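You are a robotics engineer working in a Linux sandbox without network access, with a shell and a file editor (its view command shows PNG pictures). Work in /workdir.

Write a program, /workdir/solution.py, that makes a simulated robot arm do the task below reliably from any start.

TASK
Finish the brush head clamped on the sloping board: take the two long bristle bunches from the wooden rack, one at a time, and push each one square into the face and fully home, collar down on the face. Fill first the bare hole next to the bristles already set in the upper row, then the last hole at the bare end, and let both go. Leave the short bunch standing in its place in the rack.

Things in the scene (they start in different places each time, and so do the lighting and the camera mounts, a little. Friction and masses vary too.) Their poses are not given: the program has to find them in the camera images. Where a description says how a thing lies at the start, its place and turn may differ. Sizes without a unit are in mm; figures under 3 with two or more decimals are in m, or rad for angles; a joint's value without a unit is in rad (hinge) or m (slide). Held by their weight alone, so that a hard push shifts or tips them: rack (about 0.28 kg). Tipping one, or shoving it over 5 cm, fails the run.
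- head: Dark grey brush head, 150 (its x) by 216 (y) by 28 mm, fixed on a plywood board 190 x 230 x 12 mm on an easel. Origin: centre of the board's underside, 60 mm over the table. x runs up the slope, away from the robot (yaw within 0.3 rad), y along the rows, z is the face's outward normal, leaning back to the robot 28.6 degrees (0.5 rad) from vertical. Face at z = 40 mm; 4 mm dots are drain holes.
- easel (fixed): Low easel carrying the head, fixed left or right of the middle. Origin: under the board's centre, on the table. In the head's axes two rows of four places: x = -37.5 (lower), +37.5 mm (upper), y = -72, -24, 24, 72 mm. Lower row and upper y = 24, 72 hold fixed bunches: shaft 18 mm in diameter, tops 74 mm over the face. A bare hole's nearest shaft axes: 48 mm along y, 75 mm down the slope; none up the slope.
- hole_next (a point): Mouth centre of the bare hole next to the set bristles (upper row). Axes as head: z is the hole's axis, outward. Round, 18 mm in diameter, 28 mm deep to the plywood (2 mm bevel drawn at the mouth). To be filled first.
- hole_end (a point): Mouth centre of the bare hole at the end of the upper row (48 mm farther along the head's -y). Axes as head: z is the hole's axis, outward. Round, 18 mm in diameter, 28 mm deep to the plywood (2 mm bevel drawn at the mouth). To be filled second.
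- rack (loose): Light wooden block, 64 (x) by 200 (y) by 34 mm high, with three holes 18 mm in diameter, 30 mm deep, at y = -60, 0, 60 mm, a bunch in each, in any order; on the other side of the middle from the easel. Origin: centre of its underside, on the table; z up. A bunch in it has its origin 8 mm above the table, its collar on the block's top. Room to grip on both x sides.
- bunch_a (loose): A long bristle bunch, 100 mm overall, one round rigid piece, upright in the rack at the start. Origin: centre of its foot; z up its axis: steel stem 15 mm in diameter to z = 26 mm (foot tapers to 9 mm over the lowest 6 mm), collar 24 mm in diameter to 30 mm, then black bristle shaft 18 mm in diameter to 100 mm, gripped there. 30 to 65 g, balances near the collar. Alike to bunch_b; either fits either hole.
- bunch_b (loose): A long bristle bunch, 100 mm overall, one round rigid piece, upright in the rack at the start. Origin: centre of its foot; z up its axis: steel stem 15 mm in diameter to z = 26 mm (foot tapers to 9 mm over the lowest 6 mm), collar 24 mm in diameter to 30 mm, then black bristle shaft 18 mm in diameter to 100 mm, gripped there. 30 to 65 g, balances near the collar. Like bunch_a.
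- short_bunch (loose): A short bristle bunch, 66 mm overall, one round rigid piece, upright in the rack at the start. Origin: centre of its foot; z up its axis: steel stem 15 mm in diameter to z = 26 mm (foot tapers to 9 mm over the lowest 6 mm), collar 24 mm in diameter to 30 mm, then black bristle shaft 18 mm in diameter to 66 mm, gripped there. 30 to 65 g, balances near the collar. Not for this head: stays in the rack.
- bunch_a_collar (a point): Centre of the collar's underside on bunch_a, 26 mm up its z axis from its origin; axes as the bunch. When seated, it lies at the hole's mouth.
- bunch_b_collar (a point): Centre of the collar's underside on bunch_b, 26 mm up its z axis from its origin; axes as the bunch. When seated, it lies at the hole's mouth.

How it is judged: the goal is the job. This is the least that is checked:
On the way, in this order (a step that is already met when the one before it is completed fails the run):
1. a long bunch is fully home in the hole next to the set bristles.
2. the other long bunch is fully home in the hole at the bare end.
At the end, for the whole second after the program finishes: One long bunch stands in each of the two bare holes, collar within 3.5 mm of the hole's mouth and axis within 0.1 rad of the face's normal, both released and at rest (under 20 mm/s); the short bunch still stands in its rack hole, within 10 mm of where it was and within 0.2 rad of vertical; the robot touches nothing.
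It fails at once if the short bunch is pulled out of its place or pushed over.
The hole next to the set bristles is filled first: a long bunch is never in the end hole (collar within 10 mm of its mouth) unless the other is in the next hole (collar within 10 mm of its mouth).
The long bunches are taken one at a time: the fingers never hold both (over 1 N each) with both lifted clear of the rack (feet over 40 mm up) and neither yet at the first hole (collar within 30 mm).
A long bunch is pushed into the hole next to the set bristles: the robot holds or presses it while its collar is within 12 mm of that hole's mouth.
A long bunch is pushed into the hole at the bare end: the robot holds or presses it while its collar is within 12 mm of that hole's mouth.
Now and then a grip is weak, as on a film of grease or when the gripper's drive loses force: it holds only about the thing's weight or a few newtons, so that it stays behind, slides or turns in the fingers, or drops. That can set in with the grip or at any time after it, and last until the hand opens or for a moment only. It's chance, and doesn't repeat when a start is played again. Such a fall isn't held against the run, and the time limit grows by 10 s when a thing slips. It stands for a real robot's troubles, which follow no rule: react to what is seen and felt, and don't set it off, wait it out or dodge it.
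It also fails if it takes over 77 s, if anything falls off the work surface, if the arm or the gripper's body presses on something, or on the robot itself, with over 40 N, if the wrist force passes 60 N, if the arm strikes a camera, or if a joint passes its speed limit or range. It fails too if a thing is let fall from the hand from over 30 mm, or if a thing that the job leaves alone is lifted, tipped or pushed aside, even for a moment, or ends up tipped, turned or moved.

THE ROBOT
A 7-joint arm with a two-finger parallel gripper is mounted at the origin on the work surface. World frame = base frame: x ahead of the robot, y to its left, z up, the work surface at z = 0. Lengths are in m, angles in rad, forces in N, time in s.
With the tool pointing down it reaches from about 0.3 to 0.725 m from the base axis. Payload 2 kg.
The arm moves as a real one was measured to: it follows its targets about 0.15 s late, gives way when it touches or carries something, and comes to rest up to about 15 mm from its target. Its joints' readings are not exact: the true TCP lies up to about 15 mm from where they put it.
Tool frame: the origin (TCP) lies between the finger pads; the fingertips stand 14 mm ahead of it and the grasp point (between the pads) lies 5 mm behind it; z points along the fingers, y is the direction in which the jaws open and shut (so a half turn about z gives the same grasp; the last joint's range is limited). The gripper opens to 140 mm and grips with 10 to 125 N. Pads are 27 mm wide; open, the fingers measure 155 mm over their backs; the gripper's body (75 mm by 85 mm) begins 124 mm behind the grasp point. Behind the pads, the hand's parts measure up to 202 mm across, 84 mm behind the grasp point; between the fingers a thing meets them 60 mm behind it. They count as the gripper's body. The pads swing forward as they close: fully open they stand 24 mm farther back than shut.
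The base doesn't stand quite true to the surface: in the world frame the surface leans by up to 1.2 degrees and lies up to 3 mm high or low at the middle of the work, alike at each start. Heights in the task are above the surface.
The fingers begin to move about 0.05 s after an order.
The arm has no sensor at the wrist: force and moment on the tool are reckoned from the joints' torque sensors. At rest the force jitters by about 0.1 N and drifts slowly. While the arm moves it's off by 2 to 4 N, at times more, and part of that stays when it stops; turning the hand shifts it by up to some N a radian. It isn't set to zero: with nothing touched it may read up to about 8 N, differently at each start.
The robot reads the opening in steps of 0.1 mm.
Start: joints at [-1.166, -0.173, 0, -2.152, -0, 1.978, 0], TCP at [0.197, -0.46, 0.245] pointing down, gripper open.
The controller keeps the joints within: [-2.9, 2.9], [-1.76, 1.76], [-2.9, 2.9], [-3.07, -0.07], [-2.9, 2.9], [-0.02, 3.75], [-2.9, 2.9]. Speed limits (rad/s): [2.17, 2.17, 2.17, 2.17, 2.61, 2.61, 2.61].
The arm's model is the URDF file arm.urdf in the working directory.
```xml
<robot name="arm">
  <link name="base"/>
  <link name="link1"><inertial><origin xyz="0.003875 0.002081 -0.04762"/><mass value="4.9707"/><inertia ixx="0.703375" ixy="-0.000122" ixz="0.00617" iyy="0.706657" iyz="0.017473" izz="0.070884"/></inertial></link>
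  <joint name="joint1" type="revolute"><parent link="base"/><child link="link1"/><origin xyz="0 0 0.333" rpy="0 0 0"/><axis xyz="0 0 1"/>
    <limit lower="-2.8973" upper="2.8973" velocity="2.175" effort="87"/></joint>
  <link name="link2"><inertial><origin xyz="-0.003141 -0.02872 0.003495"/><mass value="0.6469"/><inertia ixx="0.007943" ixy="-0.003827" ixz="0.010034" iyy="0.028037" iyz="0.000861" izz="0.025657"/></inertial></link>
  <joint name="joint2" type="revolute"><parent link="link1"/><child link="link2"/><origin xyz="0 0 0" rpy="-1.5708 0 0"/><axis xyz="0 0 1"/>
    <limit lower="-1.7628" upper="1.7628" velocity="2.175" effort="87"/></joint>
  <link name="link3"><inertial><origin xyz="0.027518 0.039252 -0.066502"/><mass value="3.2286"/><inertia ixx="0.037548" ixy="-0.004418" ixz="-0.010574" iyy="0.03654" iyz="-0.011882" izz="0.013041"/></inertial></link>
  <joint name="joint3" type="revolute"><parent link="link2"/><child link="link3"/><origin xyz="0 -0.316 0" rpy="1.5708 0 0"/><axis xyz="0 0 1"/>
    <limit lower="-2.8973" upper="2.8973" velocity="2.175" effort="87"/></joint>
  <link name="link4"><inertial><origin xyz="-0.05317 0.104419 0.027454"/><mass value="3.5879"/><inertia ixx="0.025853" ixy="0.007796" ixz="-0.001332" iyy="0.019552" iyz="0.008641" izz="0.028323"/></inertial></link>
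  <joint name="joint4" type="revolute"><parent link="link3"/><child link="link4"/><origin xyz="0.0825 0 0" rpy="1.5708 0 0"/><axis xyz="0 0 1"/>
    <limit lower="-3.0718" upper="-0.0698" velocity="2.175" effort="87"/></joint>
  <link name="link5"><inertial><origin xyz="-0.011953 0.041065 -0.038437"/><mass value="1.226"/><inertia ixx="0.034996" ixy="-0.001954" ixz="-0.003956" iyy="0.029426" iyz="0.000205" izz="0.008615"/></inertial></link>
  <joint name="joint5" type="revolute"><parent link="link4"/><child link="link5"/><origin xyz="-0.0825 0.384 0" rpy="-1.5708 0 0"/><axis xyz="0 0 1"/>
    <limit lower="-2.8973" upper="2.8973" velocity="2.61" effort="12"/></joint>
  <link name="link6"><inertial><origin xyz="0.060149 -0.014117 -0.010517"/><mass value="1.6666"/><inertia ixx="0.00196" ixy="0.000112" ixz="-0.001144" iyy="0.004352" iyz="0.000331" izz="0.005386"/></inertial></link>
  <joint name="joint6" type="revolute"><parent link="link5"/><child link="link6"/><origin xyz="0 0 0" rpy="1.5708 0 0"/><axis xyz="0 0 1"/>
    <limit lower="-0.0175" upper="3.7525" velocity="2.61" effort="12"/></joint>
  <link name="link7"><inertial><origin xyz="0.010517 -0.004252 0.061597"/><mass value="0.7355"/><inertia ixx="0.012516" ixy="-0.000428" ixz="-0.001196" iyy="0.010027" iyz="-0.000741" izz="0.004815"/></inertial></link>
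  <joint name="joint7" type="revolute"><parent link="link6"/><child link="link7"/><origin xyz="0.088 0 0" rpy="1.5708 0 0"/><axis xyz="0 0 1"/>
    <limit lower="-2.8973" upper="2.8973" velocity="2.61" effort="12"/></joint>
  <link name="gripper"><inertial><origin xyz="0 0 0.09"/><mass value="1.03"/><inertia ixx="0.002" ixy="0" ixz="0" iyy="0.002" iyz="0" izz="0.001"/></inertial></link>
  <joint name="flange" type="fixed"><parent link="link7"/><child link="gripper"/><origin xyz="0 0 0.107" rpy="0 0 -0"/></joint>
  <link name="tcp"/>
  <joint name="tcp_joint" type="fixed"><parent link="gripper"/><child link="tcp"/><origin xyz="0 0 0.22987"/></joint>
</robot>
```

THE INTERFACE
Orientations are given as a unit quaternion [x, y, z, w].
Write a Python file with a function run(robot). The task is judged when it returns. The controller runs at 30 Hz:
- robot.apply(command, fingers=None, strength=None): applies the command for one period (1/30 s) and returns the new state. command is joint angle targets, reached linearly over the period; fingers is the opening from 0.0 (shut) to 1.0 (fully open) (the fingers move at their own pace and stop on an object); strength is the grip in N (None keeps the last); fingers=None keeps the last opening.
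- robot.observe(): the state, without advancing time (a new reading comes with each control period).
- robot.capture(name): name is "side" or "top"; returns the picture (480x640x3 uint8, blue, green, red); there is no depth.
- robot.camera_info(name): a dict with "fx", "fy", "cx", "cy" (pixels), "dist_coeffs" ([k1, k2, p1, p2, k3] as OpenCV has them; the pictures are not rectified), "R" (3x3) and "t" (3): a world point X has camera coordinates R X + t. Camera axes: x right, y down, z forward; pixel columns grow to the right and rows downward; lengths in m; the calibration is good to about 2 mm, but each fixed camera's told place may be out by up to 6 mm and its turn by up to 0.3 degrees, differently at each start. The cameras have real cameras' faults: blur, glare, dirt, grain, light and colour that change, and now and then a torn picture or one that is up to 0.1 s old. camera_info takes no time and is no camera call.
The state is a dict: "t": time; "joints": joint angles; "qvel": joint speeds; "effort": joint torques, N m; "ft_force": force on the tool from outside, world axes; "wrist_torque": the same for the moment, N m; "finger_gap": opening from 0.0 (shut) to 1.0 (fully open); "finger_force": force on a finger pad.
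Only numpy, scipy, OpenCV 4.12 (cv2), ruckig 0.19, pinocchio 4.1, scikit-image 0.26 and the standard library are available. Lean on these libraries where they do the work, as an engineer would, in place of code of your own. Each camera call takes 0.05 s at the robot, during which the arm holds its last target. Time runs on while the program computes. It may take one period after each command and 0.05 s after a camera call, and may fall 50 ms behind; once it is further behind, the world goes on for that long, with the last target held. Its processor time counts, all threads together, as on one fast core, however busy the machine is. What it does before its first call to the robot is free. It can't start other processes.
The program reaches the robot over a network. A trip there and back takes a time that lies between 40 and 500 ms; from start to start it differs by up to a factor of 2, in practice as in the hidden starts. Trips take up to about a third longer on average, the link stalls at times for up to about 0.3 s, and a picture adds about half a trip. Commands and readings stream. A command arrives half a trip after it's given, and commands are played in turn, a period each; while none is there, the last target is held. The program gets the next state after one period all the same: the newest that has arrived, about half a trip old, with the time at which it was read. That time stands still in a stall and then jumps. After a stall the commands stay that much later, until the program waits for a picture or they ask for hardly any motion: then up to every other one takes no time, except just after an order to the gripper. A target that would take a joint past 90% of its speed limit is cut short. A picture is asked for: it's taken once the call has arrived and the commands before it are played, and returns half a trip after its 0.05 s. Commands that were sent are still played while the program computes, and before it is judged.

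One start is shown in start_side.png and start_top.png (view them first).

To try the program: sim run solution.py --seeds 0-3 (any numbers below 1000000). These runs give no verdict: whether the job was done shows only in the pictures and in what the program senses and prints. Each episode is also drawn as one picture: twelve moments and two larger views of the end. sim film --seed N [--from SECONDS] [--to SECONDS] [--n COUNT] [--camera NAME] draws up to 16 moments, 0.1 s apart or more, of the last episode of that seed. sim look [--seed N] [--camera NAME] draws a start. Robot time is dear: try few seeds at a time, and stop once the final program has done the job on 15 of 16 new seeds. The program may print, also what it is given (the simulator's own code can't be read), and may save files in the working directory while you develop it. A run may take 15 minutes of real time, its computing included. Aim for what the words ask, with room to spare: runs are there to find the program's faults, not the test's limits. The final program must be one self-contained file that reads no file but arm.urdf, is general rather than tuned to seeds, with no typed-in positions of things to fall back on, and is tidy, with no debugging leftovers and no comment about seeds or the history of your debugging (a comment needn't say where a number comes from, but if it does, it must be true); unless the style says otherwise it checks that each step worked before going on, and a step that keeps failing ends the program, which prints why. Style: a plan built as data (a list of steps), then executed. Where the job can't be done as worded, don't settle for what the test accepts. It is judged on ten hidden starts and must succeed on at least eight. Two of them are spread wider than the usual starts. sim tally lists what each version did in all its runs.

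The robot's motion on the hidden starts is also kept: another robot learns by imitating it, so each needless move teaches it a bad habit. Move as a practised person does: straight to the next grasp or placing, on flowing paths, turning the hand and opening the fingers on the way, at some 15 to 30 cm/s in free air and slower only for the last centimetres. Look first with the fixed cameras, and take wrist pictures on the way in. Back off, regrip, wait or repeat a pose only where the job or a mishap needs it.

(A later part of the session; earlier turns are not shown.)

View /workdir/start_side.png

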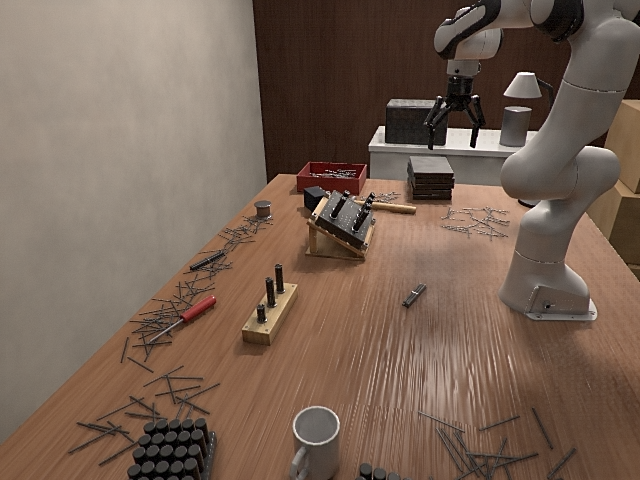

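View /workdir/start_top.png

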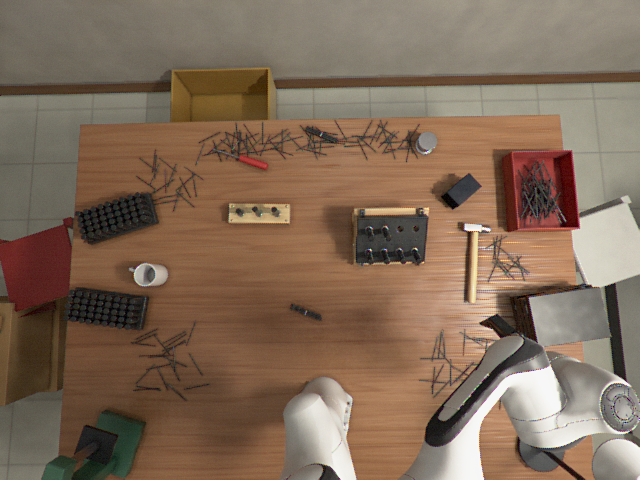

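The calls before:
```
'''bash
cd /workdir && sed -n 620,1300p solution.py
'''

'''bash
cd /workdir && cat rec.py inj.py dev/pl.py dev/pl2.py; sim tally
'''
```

```text
        H = self.sensitivity(predict)
        return H @ self.P @ H.T

    def update(self, predict, measured, noise):
        """Take in a measurement of a predicted quantity. False, and no change, if it is not credible."""
        H, surprise = self.sensitivity(predict), np.ravel(measured) - np.ravel(predict())
        S = H @ self.P @ H.T + np.diag(np.square(noise) * np.ones(len(surprise)))
        if surprise @ np.linalg.solve(S, surprise) > 16 + len(surprise):
            return False
        gain = np.linalg.solve(S, H @ self.P).T
        self.x, self.P = self.x + gain @ surprise, self.P - gain @ S @ gain.T
        return True

    def camera(self, name):
        return Camera(self.info[name], self.x[self.CAMERA[name]])

    def true(self, joints):
        return joints + self.x[self.JOINTS]

    def thing(self, name):
        x, y, yaw, height = self.x[self.THING[name]]
        return shifted(on_table(x, y, yaw), height * Z) * MOUNT[name]

    def yaw(self, name):
        return self.x[self.THING[name]][2]

    def grip(self):
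        """The held bunch in the tool frame."""
        across, along, tilt = self.x[self.GRIP]
        return self.hold * frame(turn(tilt * Y), (across, 0, along)) * frame(position=-PIVOT * Z)

    def astray(self, joints, place):
        """Where the held bunch's foot is, for these joint readings, in the frame of a bunch's place."""
        return place.actInv((link_pose(self.true(joints)) * self.grip()).translation)


# ---------------------------------------------------------------- moving

class Arm:
    """Leads the soft, sticky arm along paths by adding to each target the stretch that its springs need."""

    def __init__(self, robot, belief):
        self.robot, self.belief, self.state = robot, belief, robot.observe()
        self.q, self.speed = np.array(self.state["joints"]), np.zeros(7)  # where the readings should be
        self.recent = deque([self.q] * 16, maxlen=16)
        self.rub, self.trim, self.awake, self.fresh = np.zeros(7), np.zeros(7), 0.0, True
        self.opening, self.force = FULL_GAP, np.zeros(3)

    @property
    def joints(self):
        return self.state["joints"]

    @property
    def gap(self):
        return self.state["finger_gap"] * FULL_GAP

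    def pose(self):
        return link_pose(self.belief.true(self.joints))

    def aim(self):
        return link_pose(self.belief.true(self.q))

    def joints_for(self, pose):
        start = self.belief.true(self.q)
        return self.q + solve_joints(pose, start) - start

    def tick(self, q=None, touching=False, yielding=False):
        """One period. While `touching`, straying is not corrected; while `yielding`, motion is not helped."""
        q = self.q if q is None else q
        speed = np.zeros(7) if yielding else (q - self.q) / DT
        acceleration = np.zeros(7) if yielding else (speed - self.speed) / DT
        self.q, self.speed = q, speed
        flange, tool = jacobian(q, "gripper"), jacobian(q)[:3]
        spring = JOINT_SPRING + flange.T @ FLANGE_SPRING @ flange
        damper = JOINT_DAMPER + flange.T @ FLANGE_DAMPER @ flange

        # Readings come late by an unknown time, so they are compared with the nearest recent target.
        self.trim *= 0.986
        if self.fresh and not touching:
            strays = np.array(self.recent)[:-2] - self.joints
            stray = strays[np.einsum("ij,jk,ik->i", strays, spring, strays).argmin()]
            calm = 1 / (1 + (np.linalg.norm(tool @ speed) / 0.06) ** 2)
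            self.trim = np.clip(self.trim + DT * calm * (0.5 * spring + 250 * tool.T @ tool) @ stray, -1.5, 1.5)
        self.recent.append(q)
        self.rub += (np.sign(speed) - self.rub) * np.minimum(1 - np.exp(-abs(speed) * DT / 0.0006), 0.3)
        self.awake = min(1.0, self.awake + 2 * DT)

        inertial = pin.rnea(MODEL, DATA, q, speed, acceleration) - pin.computeGeneralizedGravity(MODEL, DATA, q)
        torque = (0.9 * (damper @ speed + inertial + ROTOR_INERTIA * acceleration) + JOINT_FRICTION * self.rub
                  + self.trim + tool.T @ (self.force + self.awake * UNBALANCED_WEIGHT * Z))
        before = self.state["t"]
        self.state = self.robot.apply(q + np.linalg.solve(spring, torque), self.opening / FULL_GAP, GRIP_FORCE)
        self.fresh = self.state["t"] > before

    def wait(self, until, limit, touching=False):
        for _ in range(round(limit / DT)):
            self.tick(touching=touching)
            if until():
                return True
        return False

    def play(self, joints_at, length, stop, touching=lambda: False):
        """Run along a path from rest to rest. Once `stop` is true, brakes and returns False."""
        timer, given, step = ruckig.Ruckig(1, DT), ruckig.InputParameter(1), ruckig.OutputParameter(1)
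        given.current_position, given.target_position = [0], [length]
        given.max_velocity, given.max_acceleration, given.max_jerk = [FAST], [0.8], [5.0]
        result, stopped = ruckig.Result.Working, False
        while result == ruckig.Result.Working:
            result = timer.update(given, step)
            step.pass_to_input(given)
            self.tick(joints_at(min(step.new_position[0], length)), touching())
            if not stopped and stop():
                stopped, given.control_interface = True, ruckig.ControlInterface.Velocity
                given.max_acceleration, given.max_jerk = [1.5], [15.0]
        return not stopped

    def follow(self, poses, blend, ending=((0, FAST),), stop=lambda: False, touching=lambda: False):
        """Flow through tool poses, rounding corners over `blend`. `ending` lists (distance left, speed)."""
        start = self.aim()
        knots = np.array([np.r_[p.translation, pin.log3(p.rotation @ start.rotation.T)] for p in [start] + poses])
        marks = np.r_[0, np.cumsum(np.linalg.norm(np.diff(knots, axis=0) * ([1] * 3 + [0.15] * 3), axis=1) + 1e-6)]
        grid = np.linspace(0, marks[-1], 600)
        path = np.array([np.interp(grid, marks, column) for column in knots.T]).T
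        half = int(min(blend / marks[-1], 0.5) * len(grid)) + 1
        kernel = np.hanning(2 * half + 1)[:, None]
        path = np.pad(path, ((half, half), (0, 0)), "reflect", reflect_type="odd")
        path = convolve(path, kernel / kernel.sum(), "valid")
        stretched = np.r_[0, np.cumsum(grid[1] * FAST / np.interp(marks[-1] - grid[1:], *zip(*ending)))]

        def joints_at(progress):
            point = np.array([np.interp(progress, stretched, column) for column in path.T])
            return self.joints_for(frame(turn(point[3:]) @ start.rotation, point[:3]))

        return self.play(joints_at, stretched[-1], stop, touching)

    def swing(self, true_joints, stop=lambda: False):
        """Go straight in joint space: for wide turns of the hand, high over the table."""
        start, change = self.q, true_joints - self.belief.true(self.q)
        travel = np.linalg.norm(link_pose(true_joints).translation - self.aim().translation)
        length = max(1.1 * travel, 0.25 * abs(change).max(), 1e-3)
        return self.play(lambda progress: start + change * progress / length, length, stop)


# ---------------------------------------------------------------- the job

# A bunch to take: its pose, how the hand will hold it and how it will be turned in the hole. `slot` is its
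# place in the rack, if it is there. `swings` are joints above it and above the hole, if it lies on the table.
Source = namedtuple("Source", "pose hold spin slot swings", defaults=[UPRIGHT_HOLD, -np.pi / 2, None, None])


class Job:
    """The actions of the plan, what they share, and their helpers."""

    def __init__(self, robot):
        self.robot = robot
        self.belief = Belief(robot)
        self.arm = Arm(robot, self.belief)
        self.home = self.arm.q.copy()
        self.empty, self.seen = {}, {}  # pictures by camera: at the start, and the latest
        self.stock = {}  # {slot: length} of the bunches in the rack
        self.source = None
        self.way_out = []  # poses to pass before the hand is free to travel
        self.misses = []  # joint readings at which the foot met the face
        self.calibrated = self.mislaid = self.unsure_hold = False

    # Places

    def in_slot(self, slot):
        """A bunch in the rack, turned so that the jaws are across the row and the hand need hardly twist."""
        twist = np.clip(self.belief.yaw("head") - self.belief.yaw("rack"), -0.6, 0.6)
        return self.belief.thing("rack") * frame(turn((twist - np.pi / 2) * Z), (*slot, RACK_TOP - STEM))

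    def in_hole(self, hole, spin=None):
        spin = self.source.spin if spin is None else spin
        return self.belief.thing("head") * frame(turn(spin * Z), (*HOLES[hole], FACE - STEM))

    def holding(self, place, rise=0.0, offset=(0, 0)):
        """The tool pose that holds the bunch `rise` out of a place along its axis."""
        return place * frame(position=(*offset, rise)) * self.belief.grip().inverse()

    def clearance(self, q, filled, carried=np.zeros(3)):
        """The least distance from the arm's far end, and a point carried in the tool frame, to the things."""
        head, rack = self.belief.thing("head"), self.belief.thing("rack")
        boxes = [(head, (-0.1, -0.118, -0.12), (0.1, 0.118, FACE)),
                 (rack, (-0.032, -0.1, 0), (0.032, 0.1, RACK_TOP)),
                 (frame(), (-0.2, -0.12, 0), (0.12, 0.12, 0.45))]
        boxes += [(head, (x - 0.01, y - 0.01, 0), (x + 0.01, y + 0.01, FACE + LONG - STEM))
                  for x, y in SET_BUNCHES + HOLES[:filled]]
        boxes += [(rack, (-0.01, y - 0.01, 0), (0.01, y + 0.01, RACK_TOP + length - STEM))
                  for (_, y), length in self.stock.items()]
        parts = arm_shape(q, NARROW_GAP)
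        parts = [part for part in parts if part.paint != "link"] + parts[-1:]
        points = np.concatenate([part.points + share * (part.points.mean(0) - part.points)
                                 for part in parts for share in (0, 0.5)] + [moved(link_pose(q), [carried])])
        local = [(moved(pose.inverse(), points), low, high) for pose, low, high in boxes]
        return min(np.linalg.norm(p - np.clip(p, low, high), axis=1).min() for p, low, high in local)

    # Seeing

    def photograph(self, count=1):
        """Both cameras' pictures; the median of several rules out a torn one."""
        shots = {name: [self.robot.capture(name) for _ in range(count)] for name in CAMERAS}
        self.arm.state = self.robot.observe()
        return {name: brightness_and_warmth(np.median(shots[name], axis=0) if count > 1 else shots[name][0])
                for name in CAMERAS}

    def look(self):
        """Take pictures at rest, and correct the belief by where the wrist and the gripper are seen."""
        arm = self.arm
        arm.wait(lambda: abs(arm.state["qvel"]).max() < 0.03, 0.5)
        for _ in range(2):
            self.seen = self.photograph()
            sighted = [self.sight_cap(), self.sight_hand()]
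            self.calibrated |= any(sighted)
            if all(sighted):
                return
        if not self.calibrated:
            raise Mishap("the cameras do not find the hand")

    def sight_cap(self):
        belief, rim = self.belief, cap_rim()

        def drawn():
            return belief.camera("top").project(moved(link_pose(belief.true(self.arm.joints), "link6"), rim))

        shift = match_cap(drawn(), self.seen["top"][..., 0])
        return shift is not None and belief.update(lambda: drawn().mean(0), drawn().mean(0) + shift, 0.4)

    def sight_hand(self):
        belief, arm, camera = self.belief, self.arm, self.belief.camera("side")

        def marks():
            return belief.camera("side").project(moved(arm.pose(), [-0.02 * Z, -0.18 * Z]))

        outline = camera.outline(hand_shape(arm.gap), arm.pose())
        if arm.opening == 0 and not self.dropped():
            outline += camera.outline([rod("shaft", (0, 0), SHAFT_RADIUS, STEM + COLLAR, LONG)], arm.pose() * belief.grip())
        mapping = match_silhouette(outline, marks()[0], self.seen["side"][..., 0], self.empty["side"][..., 0])
        return mapping is not None and belief.update(marks, np.c_[marks(), [1, 1]] @ mapping.T, [0.4, 0.6, 0.7, 2.0])

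    def arm_outline(self, name):
        return self.belief.camera(name).outline(arm_shape(self.belief.true(self.arm.joints), self.arm.gap))

    def change(self, name, region, hidden=(), lying=False):
        return Change(self.belief.camera(name), self.seen[name], self.empty[name], region,
                      self.arm_outline(name) + list(hidden), lying)

    def sight_held_bunch(self):
        """Find the bunch between the pads anew if it has moved there, or was taken from the table."""
        belief, pivot = self.belief, self.arm.pose() * self.belief.hold
        guesses = lattice(np.arange(-4, 5, 2) * 1e-3, np.arange(-50, 15, 2) * 1e-3, np.arange(-20, 21) * 0.03)
        across, along, tilt = guesses.T
        axes = np.c_[np.sin(tilt), 0 * tilt, np.cos(tilt)]
        feet = moved(pivot, np.c_[across, 0 * tilt, along] - PIVOT * axes)
        region = moved(pivot, lattice((-0.07, 0.07), (-0.04, 0.04), (-0.14, 0.05)))
        evidence = sum(self.change(name, region).score(feet, axes @ pivot.rotation.T) for name in CAMERAS)
        across_now = belief.x[Belief.GRIP][0]
        evidence = evidence / 1.5 - 0.5 * (((across - across_now) / 0.002) ** 2 + (along / 0.03) ** 2 + (tilt / 0.15) ** 2)
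        if not self.source.swings:
            evidence += 4 * (tilt == 0)  # held upright, its weight makes it slide rather than turn
        as_believed = np.all(abs(guesses - belief.x[Belief.GRIP]) < (0.003, 0.003, 0.02), axis=1)
        if self.unsure_hold or evidence.max() > evidence[as_believed].max(initial=-np.inf) + 3:
            chance = softmax(evidence)
            spread = np.cov(guesses.T, aweights=chance, ddof=0) + np.diag([0.001, 0.002, 0.01]) ** 2
            belief.reset(Belief.GRIP, chance @ guesses, spread)
        else:
            belief.doubt(Belief.GRIP, [0, 0.003, 0])
        self.unsure_hold = False

    def compare(self, thing, shapes):
        """The misfit of each of several shapes of the head or the rack to the latest pictures."""
        misfits, pose = 0, self.belief.thing(thing)
        for name in CAMERAS:
            camera, hidden = self.belief.camera(name), self.arm_outline(name)
            if thing == "rack":
                hidden += camera.outline(partial(head_shape, filled=1), self.belief.thing("head"))
            misfits += View(camera, self.seen[name], shapes[0], pose, hidden).misfit_by_shape(pose, shapes)
        return misfits

    def filled(self, hole):
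        """The evidence that a bunch stands in this hole: negative if it looks bare."""
        bare, full = self.compare("head", [partial(head_shape, filled=count) for count in (hole, hole + 1)])
        return bare - full

    # Feeling

    def dropped(self):
        return self.arm.gap < EMPTY_GAP
< truncated lines 289-356 >
...ax()]

    def let_go(self):
        arm = self.arm
        arm.opening = NARROW_GAP if self.source.swings else OPEN_GAP
        if not arm.wait(lambda: arm.gap > 2 * SHAFT_RADIUS + 0.008, 1.5, touching=True):
            raise Mishap("the fingers do not open")

    # Getting a lost bunch back

    def spot_standing(self, hole):
        """Look whether a lost bunch stands in the rack or has dropped into the hole. Gives it in the latter case."""
        self.look()
        stocks = [self.stock] + [{**self.stock, slot: LONG} for slot in SLOTS if slot not in self.stock]
        misfits = self.compare("rack", [partial(rack_shape, stock=stock) for stock in stocks])
        if misfits.min() < misfits[0] - 15:
            self.stock = stocks[misfits.argmin()]
        elif self.filled(hole) > 15:
            return Source(self.in_hole(hole, -np.pi / 2))
        return None

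    def spot_lying(self, hole):
        """Find a bunch at rest on the table and plan how to take it."""
        belief, region = self.belief, lattice((0.15, 0.8), (-0.55, 0.55), (0, 0.05))
        things = {name: belief.camera(name).outline(partial(head_shape, filled=hole), belief.thing("head"))
                  + belief.camera(name).outline(rack_shape, belief.thing("rack")) for name in CAMERAS}
        last = None
        for _ in range(12):
            evidence, pose = find_lying([self.change(name, region, things[name], True) for name in CAMERAS])
            if evidence > 25 and last is not None and np.linalg.norm(pose.act(PIVOT * Z) - last.act(PIVOT * Z)) < 0.003:
                return self.plan_pickup(pose, hole)
            last = pose
            self.arm.wait(lambda: False, 0.3)
            self.seen = self.photograph()
        raise Mishap("the fallen bunch is not to be seen at rest on the table")

    def plan_pickup(self, lying, hole):
        """Take a lying bunch with the hand leaning towards its crown, so that it can go straight to the hole."""
        options = []
        for lean, flip in product((0.8, 0.6, 0.4, 0.2), (1, -1)):
            pose = lying * frame(turn((1 - flip) * np.pi / 2 * Z))
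            rotation = turn(flip * (lean - np.pi / 2) * Y) @ DOWN
            corner = np.array([0.0135 * flip, 0, 0.0145])  # of the pad; it goes down to just over the table
            pivot = pose.act(PIVOT * Z)
            depth = pivot[2] - table_height(*pivot[:2]) - 0.001
            hold = frame(rotation, corner - flip * depth * rotation[:, 0])
            grip = hold * frame(position=-PIVOT * Z)

            def way_in(goal, above, margin):
                """Joints overhead and the room left on the way from there to the goal, or None."""
                high = overhead(above)
                way = joints_through([high, pin.SE3.Interpolate(high, above, 0.5), above,
                                      pin.SE3.Interpolate(above, goal, 0.6), goal])
                if way is None or min(self.clearance(q, hole, grip.translation) for q in way[:3]) < 0.015:
                    return None
                room = min(self.clearance(q, hole) for q in way[3:])
                return (way[0], room) if room > margin else None

            pick = way_in(pose * grip.inverse(), raised(pose * grip.inverse(), OVER_TABLE), 0.002)
            for spin in np.arange(0, 2 * np.pi, np.pi / 8) if pick else ():
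                place = self.in_hole(hole, spin)
                put = way_in(place * grip.inverse(), place * frame(position=HOVER * Z) * grip.inverse(), 0.008)
                if put and min(link_pose(q).translation[2] for q in np.linspace(pick[0], put[0], 9)) > CRUISE:
                    cost = np.linalg.norm(put[0] - pick[0]) + 2 * abs(np.sin(spin)) - 2 * lean - 200 * min(pick[1], 0.015)
                    options.append((cost, Source(pose, hold, spin, swings=(pick[0], put[0]))))
        if not options:
            raise Mishap("the fallen bunch lies where the hand cannot take it")
        return min(options, key=lambda option: option[0])[1]

    # The plan's actions

    def survey(self):
        """Find the head and the rack, and which bunch is the short one."""
        belief = self.belief
        self.empty = self.photograph(3)
        top, side = [belief.camera(name) for name in CAMERAS]
        brightness, warmth = cv2.split(self.empty["top"])
        head_score, head = max(scan(top, warmth, head_shape, MOUNT["head"], {"table": 200, "board": 230, "hole": 50},
                                    np.linspace(-0.5, 0.5, 11), half) for half in (-1, 1))
        rack_score, rack = scan(top, np.log(brightness + 20), rack_shape, MOUNT["rack"],
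                                {"table": 110, "rack": 190, "collar": 100}, np.linspace(-1.5, 1.5, 25), -np.sign(head[1]))
        if head_score < 0.5 or rack_score < 0.3:
            raise Mishap("the head or the rack is not to be seen from above", Job.survey)

        places, views = {"head": head, "rack": rack}, {}

        def pose(name):
            return on_table(*places[name]) * MOUNT[name]

        for name, shape in (("head", head_shape), ("rack", rack_shape)):
            views[name] = [View(top, self.empty["top"], shape, pose(name))]
            places[name] = refine(views[name], places[name], MOUNT[name], 3)
            hidden = side.outline(head_shape, pose("head")) if name == "rack" and head[1] > 0 else ()
            views[name].append(View(side, self.empty["side"], shape, pose(name), hidden))

        # The side camera is out by much the same at both things, so each helps to find the other.
        misfit = {name: views[name][1].misfit_by_shift(pose(name)) for name in views}
        shared = cv2.minMaxLoc(sum(blurred(image, 1) for image in misfit.values()))[2]
        near = cv2.circle(np.zeros(misfit["head"].shape, np.uint8), shared, 2, 1, -1)
        for name in views:
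            views[name][1].shift = np.array(cv2.minMaxLoc(misfit[name], near)[2], float) - View.REACH

        stocks = [{slot: SHORT if slot == short else LONG for slot in SLOTS} for short in SLOTS]
        shapes = [partial(rack_shape, stock=stock) for stock in stocks]
        misfits = sum(view.misfit_by_shape(pose("rack"), shapes) for view in views["rack"])
        if np.sort(misfits)[1] < misfits.min() + 10:
            raise Mishap("the short bunch cannot be told from the long ones", Job.survey)
        self.stock = stocks[misfits.argmin()]
        for view in views["rack"]:
            view.shape = shapes[misfits.argmin()]

        for name, mark in (("rack", 0.05 * Z), ("head", (0.02, -0.02, FACE))):
            places[name] = refine(views[name], places[name], MOUNT[name], 4)
            belief.reset(Belief.THING[name], np.r_[places[name], 0], np.diag([0.02, 0.02, 0.005, 0.001]) ** 2)
            for camera, view in zip(CAMERAS, views[name]):
                belief.update(lambda: belief.camera(camera).project(moved(belief.thing(name), mark)),
                              view.camera.project(moved(pose(name), mark)) + view.shift, 0.35)

    def choose(self, hole):
        """Decide which bunch goes into this hole; after a loss, look for it first."""
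        arm, source = self.arm, None
        if self.mislaid:
            arm.opening = OPEN_GAP
            arm.wait(lambda: arm.gap > OPEN_GAP - 0.002, 1.0)
            arm.follow([arm.aim() * frame(position=-0.01 * Z), raised(arm.aim(), 0.16)], 0.03)
            self.mislaid, self.way_out = False, []
            source = self.spot_standing(hole)
        if source is None and LONG not in self.stock.values():
            last = self.way_out[-1] if self.way_out else arm.aim()
            arm.follow(self.way_out + [overhead(last)], 0.05)
            arm.swing(self.belief.true(self.home))
            self.way_out = []
            source = self.spot_standing(hole)
            if source is None and LONG not in self.stock.values():
                source = self.spot_lying(hole)
        if source is None:
            head = self.belief.thing("head").translation
            slot = min((slot for slot in self.stock if self.stock[slot] == LONG),
                       key=lambda slot: np.linalg.norm(self.in_slot(slot).translation - head))
            source = Source(self.in_slot(slot), slot=slot)
        self.source, self.misses, self.belief.hold = source, [], source.hold
        self.belief.reset(Belief.GRIP, 0, np.zeros((3, 3)))

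    def reach(self, hole):
        """Bring the open fingers round the bunch. The first time, stop just above it to see the hand."""
        arm, source, way = self.arm, self.source, self.way_out
        arm.opening, self.way_out = NARROW_GAP if source.swings else OPEN_GAP, []
        ending = [(0.01, GENTLE), (0.1, FAST)]
        if source.swings:
            arm.swing(source.swings[0])
            goal = self.holding(source.pose)
            arm.follow([raised(goal, OVER_TABLE), goal], 0.04, [(0.01, SLOW), (0.1, FAST)])
        else:
            if np.linalg.norm(source.pose.actInv(arm.aim().translation)[:2]) > 0.02:
                last = way[-1] if way else arm.aim()
                way = way + [raised(last, 0.23), self.holding(source.pose, 0.17)]
            if not self.calibrated:
                arm.follow(way + [self.holding(source.pose, 0.085)], 0.12)
                self.look()
                self.source = source = source._replace(pose=self.in_slot(source.slot))
                way = []
            rise = min(0.065, source.pose.actInv(arm.aim().translation)[2] - GRIP_HEIGHT) if not way else 0.065
            arm.follow(way + [self.holding(source.pose, rise), self.holding(source.pose)], 0.07 if way else 0.02, ending)

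        def off():
            return np.linalg.norm(arm.pose().translation - arm.aim().translation)

        arm.wait(lambda: off() < 0.002, 0.6)
        if off() > 0.007:
            self.mislaid = True
            raise Mishap("the fingers met something on the way to the bunch", Job.choose)

    def grasp(self, hole):
        """Close on the bunch, check the grip and note where the bunch sits in it."""
        arm, belief = self.arm, self.belief
        arm.opening = 0
        arm.wait(lambda: self.dropped() or not self.weak(), 0.9, touching=True)
        if self.dropped():
            self.stock.pop(self.source.slot, None)
        self.check_held()
        if self.weak():
            self.let_go()
            raise Mishap("the grip is weak", Job.grasp)
        self.stock.pop(self.source.slot, None)
        belief.reset(Belief.GRIP, 0, np.diag([0.005, 0.005, 0.005]) ** 2)
        belief.update(lambda: belief.astray(arm.joints, self.in_slot(self.source.slot) if self.source.slot
                                            else self.source.pose)[[0, 2]], (0, 0), 0.0005)

    def carry(self, hole):
        """Lift the bunch and bring it above the hole. If the grip fades over the rack, put it back."""
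        arm, source = self.arm, self.source
        hover = self.holding(self.in_hole(hole), HOVER)
        self.unsure_hold = source.swings is not None

        def fading():
            self.unsure_hold |= self.weak()
            return self.weak() and np.linalg.norm(source.pose.actInv(arm.aim().translation)[:2]) < 0.02

        if source.swings:
            above = raised(arm.aim(), OVER_TABLE)
            if arm.follow([above, overhead(above)], 0.04, stop=self.dropped):
                if arm.swing(source.swings[1], self.dropped):
                    arm.follow([hover], 0, stop=self.dropped)
        elif source.slot:
            lift = self.holding(source.pose, CRUISE - arm.aim().translation[2])
            if not arm.follow([lift, hover], 0.1, stop=lambda: self.dropped() or fading()) and not self.dropped():
                self.lower(source.pose)
                self.check_held()
                self.let_go()
                self.stock[source.slot] = LONG
                raise Mishap("the grip faded", Job.choose)
        self.check_held()

    def line_up(self, hole):
        """Above the hole, see where the hand is and whether the bunch has moved in it."""
        if self.source.slot or self.source.swings or self.misses:
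            self.look()
            self.check_held()
            self.sight_held_bunch()
            if hole > 0 and self.filled(hole - 1) < -15:
                raise Mishap("the first hole is bare again")

    def seat(self, hole):
        """Push the bunch home. If the foot meets the face, lift it off and try the next likeliest spot."""
        arm, belief = self.arm, self.belief
        while True:
            place, offset = self.in_hole(hole), self.best_offset(hole)
            firm, joints = self.press(place, self.lower(place, offset))
            self.check_held()

            def astray():
                return belief.astray(joints, self.in_hole(hole))

            fingers_on_collar = place.actInv(link_pose(belief.true(joints)).translation)[2] < GRIP_HEIGHT - 0.005
            if firm and (-0.0065 < astray()[2] < 0.0085 or fingers_on_collar):
                belief.update(astray, np.zeros(3), [0.0015, 0.0015, 0.0007])
                return
            if not self.misses:
                belief.doubt(Belief.THING["head"], [0.003, 0.003, 0, 0.002])
            on_face = firm and belief.update(lambda: astray()[2], STEM, 0.001)
            self.misses += [joints] * on_face
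            self.unsure_hold = not on_face
            look_again = not on_face or len(self.misses) % 4 == 0
            arm.follow([shifted(arm.aim(), place.rotation[:, 2] * (HOVER - astray()[2] if look_again else 0.012))], 0)
            if look_again:
                raise Mishap("the bunch does not go home", Job.line_up)

    def release(self, hole):
        self.let_go()
        self.way_out = [shifted(self.arm.aim(), 0.115 * self.in_hole(hole).rotation[:, 2])]

    def finish(self, hole):
        """Draw the hand clear and see that the last bunch stands in its hole."""
        self.arm.follow(self.way_out, 0)
        self.way_out = []
        self.look()
        if self.filled(hole) < -15:
            raise Mishap("the last hole is bare", Job.choose)


Step = namedtuple("Step", "action hole tries", defaults=[None, 4])
FILL = (Job.choose, Job.reach, Job.grasp, Job.carry, Job.line_up, Job.seat, Job.release)
PLAN = ([Step(Job.survey, tries=3)]
        + [Step(action, hole) for hole in range(len(HOLES)) for action in FILL]
        + [Step(Job.finish, len(HOLES) - 1, tries=2)])


def run(robot):
    job, failures, index = Job(robot), Counter(), 0
    while index < len(PLAN):
        step = PLAN[index]
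        try:
            step.action(job, *([] if step.hole is None else [step.hole]))
            index += 1
        except Mishap as mishap:
            failures[step] += 1
            hopeless = mishap.resume is None or failures[step] >= step.tries
            print(f"{'Stopped' if hopeless else 'Trying again'} at {step.action.__name__}: {mishap}.")
            if hopeless:
                return
            index = [(s.action, s.hole) for s in PLAN].index((mishap.resume, step.hole))
    print("Both long bunches are home.")
```

```text
# development wrapper: records everything the solution senses and does
import sys,pickle,numpy as np,traceback
sys.dont_write_bytecode=True
sys.path.insert(0,'/workdir')
import solution as S
np.set_printoptions(precision=1,suppress=True,linewidth=200)
class Rec:
    def __init__(s,r): s.r=r; s.log=[]; s.shots=[]; s.job=None; s.step=''; s.ev=[]
    def camera_info(s,n): return s.r.camera_info(n)
    def observe(s): return s.r.observe()
    def capture(s,n):
        b=s.job.belief
        im=s.r.capture(n); s.shots.append(dict(cam=n,im=im,st=s.r.observe(),n=len(s.log),step=s.step,x=b.x.copy(),P=b.P.copy(),hold=b.hold.homogeneous,stock=dict(s.job.stock),opening=s.job.arm.opening)); return im
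    def apply(s,c,fingers=None,strength=None):
        c,fingers=s.tamper(c,fingers)
        st=s.r.apply(c,fingers,strength); s.log.append((np.array(c),st,s.job.arm.q.copy(),s.step,s.job.belief.x.copy(),fingers)); return st
    def tamper(s,c,f): return c,f
def run(robot,R=Rec):
    r=R(robot)
    init=S.Job.__init__
    def i2(self,rb): r.job=self; init(self,rb)
    S.Job.__init__=i2
    def wrap(f):
        def g(self,*a):
            r.step=f.__name__+''.join(map(str,a)); r.t0=len(r.log); t=robot.observe()['t']
            try: return f(self,*a)
            finally: r.ev.append(f"{r.step}:{robot.observe()['t']-t:.1f}")
        g.__name__=f.__name__; setattr(S.Job,f.__name__,g)
    for f in {p.action for p in S.PLAN}: wrap(f)
    S.PLAN[:]=[p._replace(action=getattr(S.Job,p.action.__name__)) for p in S.PLAN]
    up=S.Belief.update; ups=[]
    def u2(self,pred,meas,noise):
        s0=np.ravel(meas)-np.ravel(pred()); ok=up(self,pred,meas,noise); k=1e3 if np.max(noise)<.1 else 1
        if r.step[:4] in('seat','line','reac') or not ok: ups.append(f"{r.step}{np.round(s0*k,1)}{'' if ok else ' REJECTED'}")
        return ok
    S.Belief.update=u2
    cmp=S.Job.compare
    def c2(self,*a):
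        m=cmp(self,*a); ups.append(f"{a[0]}{np.round(m-m[0])}"); return m
    S.Job.compare=c2
    sb=S.Job.sight_held_bunch
    def s2(self):
        x=self.belief.x[27:].copy(); sb(self)
        if (x!=self.belief.x[27:]).any(): ups.append(f"HELD{self.belief.x[27:]*1e3}+-{np.sqrt(np.diag(self.belief.P)[27:])*1e3}")
    S.Job.sight_held_bunch=s2
    fl=S.find_lying
    def f2(c):
        e,p=fl(c); ups.append(f"LYING {e:.0f} {p.translation*1e3}{p.rotation[:,2]*10}"); return e,p
    S.find_lying=f2
    try: S.run(r)
    except Exception: print(traceback.format_exc())
    key=int(r.shots[0]['im'].sum())
    weak=[(l[3],round(l[1]['t'],2)) for a,l in zip(r.log,r.log[1:]) if l[5]==0 and a[5]==0 and a[1]['finger_force']>=25>l[1]['finger_force']]
    print(' '.join(e for e in r.ev if not e.endswith(':0.0'))); print(' '.join(ups)); print('key',key,'force drops',weak)
    pickle.dump(dict(info=r.job.belief.info,log=r.log,shots=r.shots,x=r.job.belief.x),open(f'data/r_{key}.pkl','wb'))
# development only: lets the bunch slip out in transit, to exercise the recovery
import sys; sys.dont_write_bytecode=True; sys.path.insert(0,'/workdir')
import rec, numpy as np
class Inj(rec.Rec):
    done=False; left=0
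    def tamper(s,c,f):
        key=int(s.shots[0]['im'].sum()); rng=np.random.default_rng(key+1); which=rng.choice(['carry0','carry1']); when=rng.integers(28,52)
        if not s.done and s.step==which and len(s.log)-s.t0==when: s.done=True; s.left=9; print('inject',which,when)
        if s.left>0: s.left-=1; return c,.15
        return c,f
def run(robot): rec.run(robot,Inj)
from off import *
from multiprocessing import Pool
def one(s):
    j=S.Job(Still(pickle.load(open(f'data/start{s}.pkl','rb')))); j.survey(); j.stock={k:v for k,v in j.stock.items() if v==S.SHORT}; rng=np.random.default_rng(s); o=[]
    H,R=j.belief.thing('head'),j.belief.thing('rack')
    while len(o)<6:
        u=rng.uniform(.2,.8); p=H.translation*u+R.translation*(1-u)+rng.normal(size=3)*.07; yaw=rng.uniform(-np.pi,np.pi)
        T=S.frame(S.turn(yaw*S.Z)@S.turn((np.pi/2+.043)*S.Y),(p[0],p[1],S.table_height(*p[:2])+.013)); P=S.moved(T,[[0,0,z] for z in(0,.05,.1)])
        if (abs(S.moved(H.inverse(),P)[:,:2]-[-.025,0])<[.1,.125]).all(1).any() or (abs(S.moved(R.inverse(),P)[:,:2])<[.042,.11]).all(1).any(): continue
        t=time.time()
        try: r=j.plan_pickup(T,1); lean=np.arccos(-(r.pose*(r.hold).inverse()).rotation[2,2]); o.append((s,*p[:2],yaw,round(lean,1),time.time()-t))
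        except S.Mishap: o.append((s,*p[:2],yaw,-1,time.time()-t))
    return o
if __name__=='__main__':
    r=np.array(sum(Pool(4).map(one,range(18)),[])); np.set_printoptions(precision=2); print(r[r[:,4]<0]); print(np.unique(r[:,4],return_counts=True),r[:,5].mean())
from off import *
import pinocchio as pin
np.set_printoptions(precision=2)
def why(poses):
    x, y, _ = poses[0].translation
    q, solved = np.array([np.arctan2(y, x), 0.2, 0, -2.0, 0, 2.2, 0]), []
    spin = S.link_pose(q).rotation.T @ poses[0].rotation
    q[6] = np.arctan2(spin[1, 0] - spin[0, 1], spin[0, 0] + spin[1, 1])
    for k,pose in enumerate(poses):
        q = S.solve_joints(pose, q, 8 if solved else 16)
        if not solved: q[6] = (q[6] + np.pi) % (2 * np.pi) - np.pi
        room = min((q - S.MODEL.lowerPositionLimit).min(), (S.MODEL.upperPositionLimit - q).min())
        ease = np.linalg.svd(np.delete(S.jacobian(q), 2, axis=1), compute_uv=False)[-1]
        ok=S.link_pose(q).isApprox(pose, 1e-3)
        if room < 0.12 or ease < 0.045 or not ok: print('  fail',k,q,'room %.2f ease %.3f'%(room,ease),ok,pose.translation); return None
        solved.append(q)
    print('  ok',solved[0]); return solved
S.joints_through=why
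for s,x,y,yaw in((5,.44,.06,-2.8),(11,.5,-.08,.31)):
    j=S.Job(Still(pickle.load(open(f'data/start{s}.pkl','rb')))); j.survey(); j.stock={k:v for k,v in j.stock.items() if v==S.SHORT}
    T=S.frame(S.turn(yaw*S.Z)@S.turn((np.pi/2+.043)*S.Y),(x,y,.01)); print(s)
    cl=j.clearance
    def c2(*a): r=cl(*a); print('    clear %.0f'%(r*1e3),end=''); return r
    j.clearance=c2
    try: j.plan_pickup(T,1)
    except S.Mishap as e: print(e)
version 1, probe0.py: 2 runs, on seeds 0-1; peak wrist force 0 N, highest fall 0 mm, largest shift of a thing to be left alone 0 mm
version 2, probe0.py: 16 runs, on seeds 2-17; peak wrist force 0 N, highest fall 0 mm, largest shift of a thing to be left alone 0 mm
version 3, probe1.py: 2 runs, on seeds 0-1; peak wrist force 2 N, highest fall 0 mm, largest shift of a thing to be left alone 0 mm
version 4, probe2.py: 2 runs, on seeds 2-3; peak wrist force 5 N, highest fall 0 mm, largest shift of a thing to be left alone 0 mm
version 5, rec.py: 2 runs, on seeds 0-1; peak wrist force 21 N, highest fall 0 mm, largest shift of a thing to be left alone 0 mm
version 6, rec.py: 4 runs, on seeds 1-4; peak wrist force 17 N, highest fall 0 mm, largest shift of a thing to be left alone 0 mm
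version 7, inj.py: 4 runs, on seeds 5-8; peak wrist force 16 N, highest fall 171 mm, largest shift of a thing to be left alone 0 mm
The program as it stands hasn't run.
```

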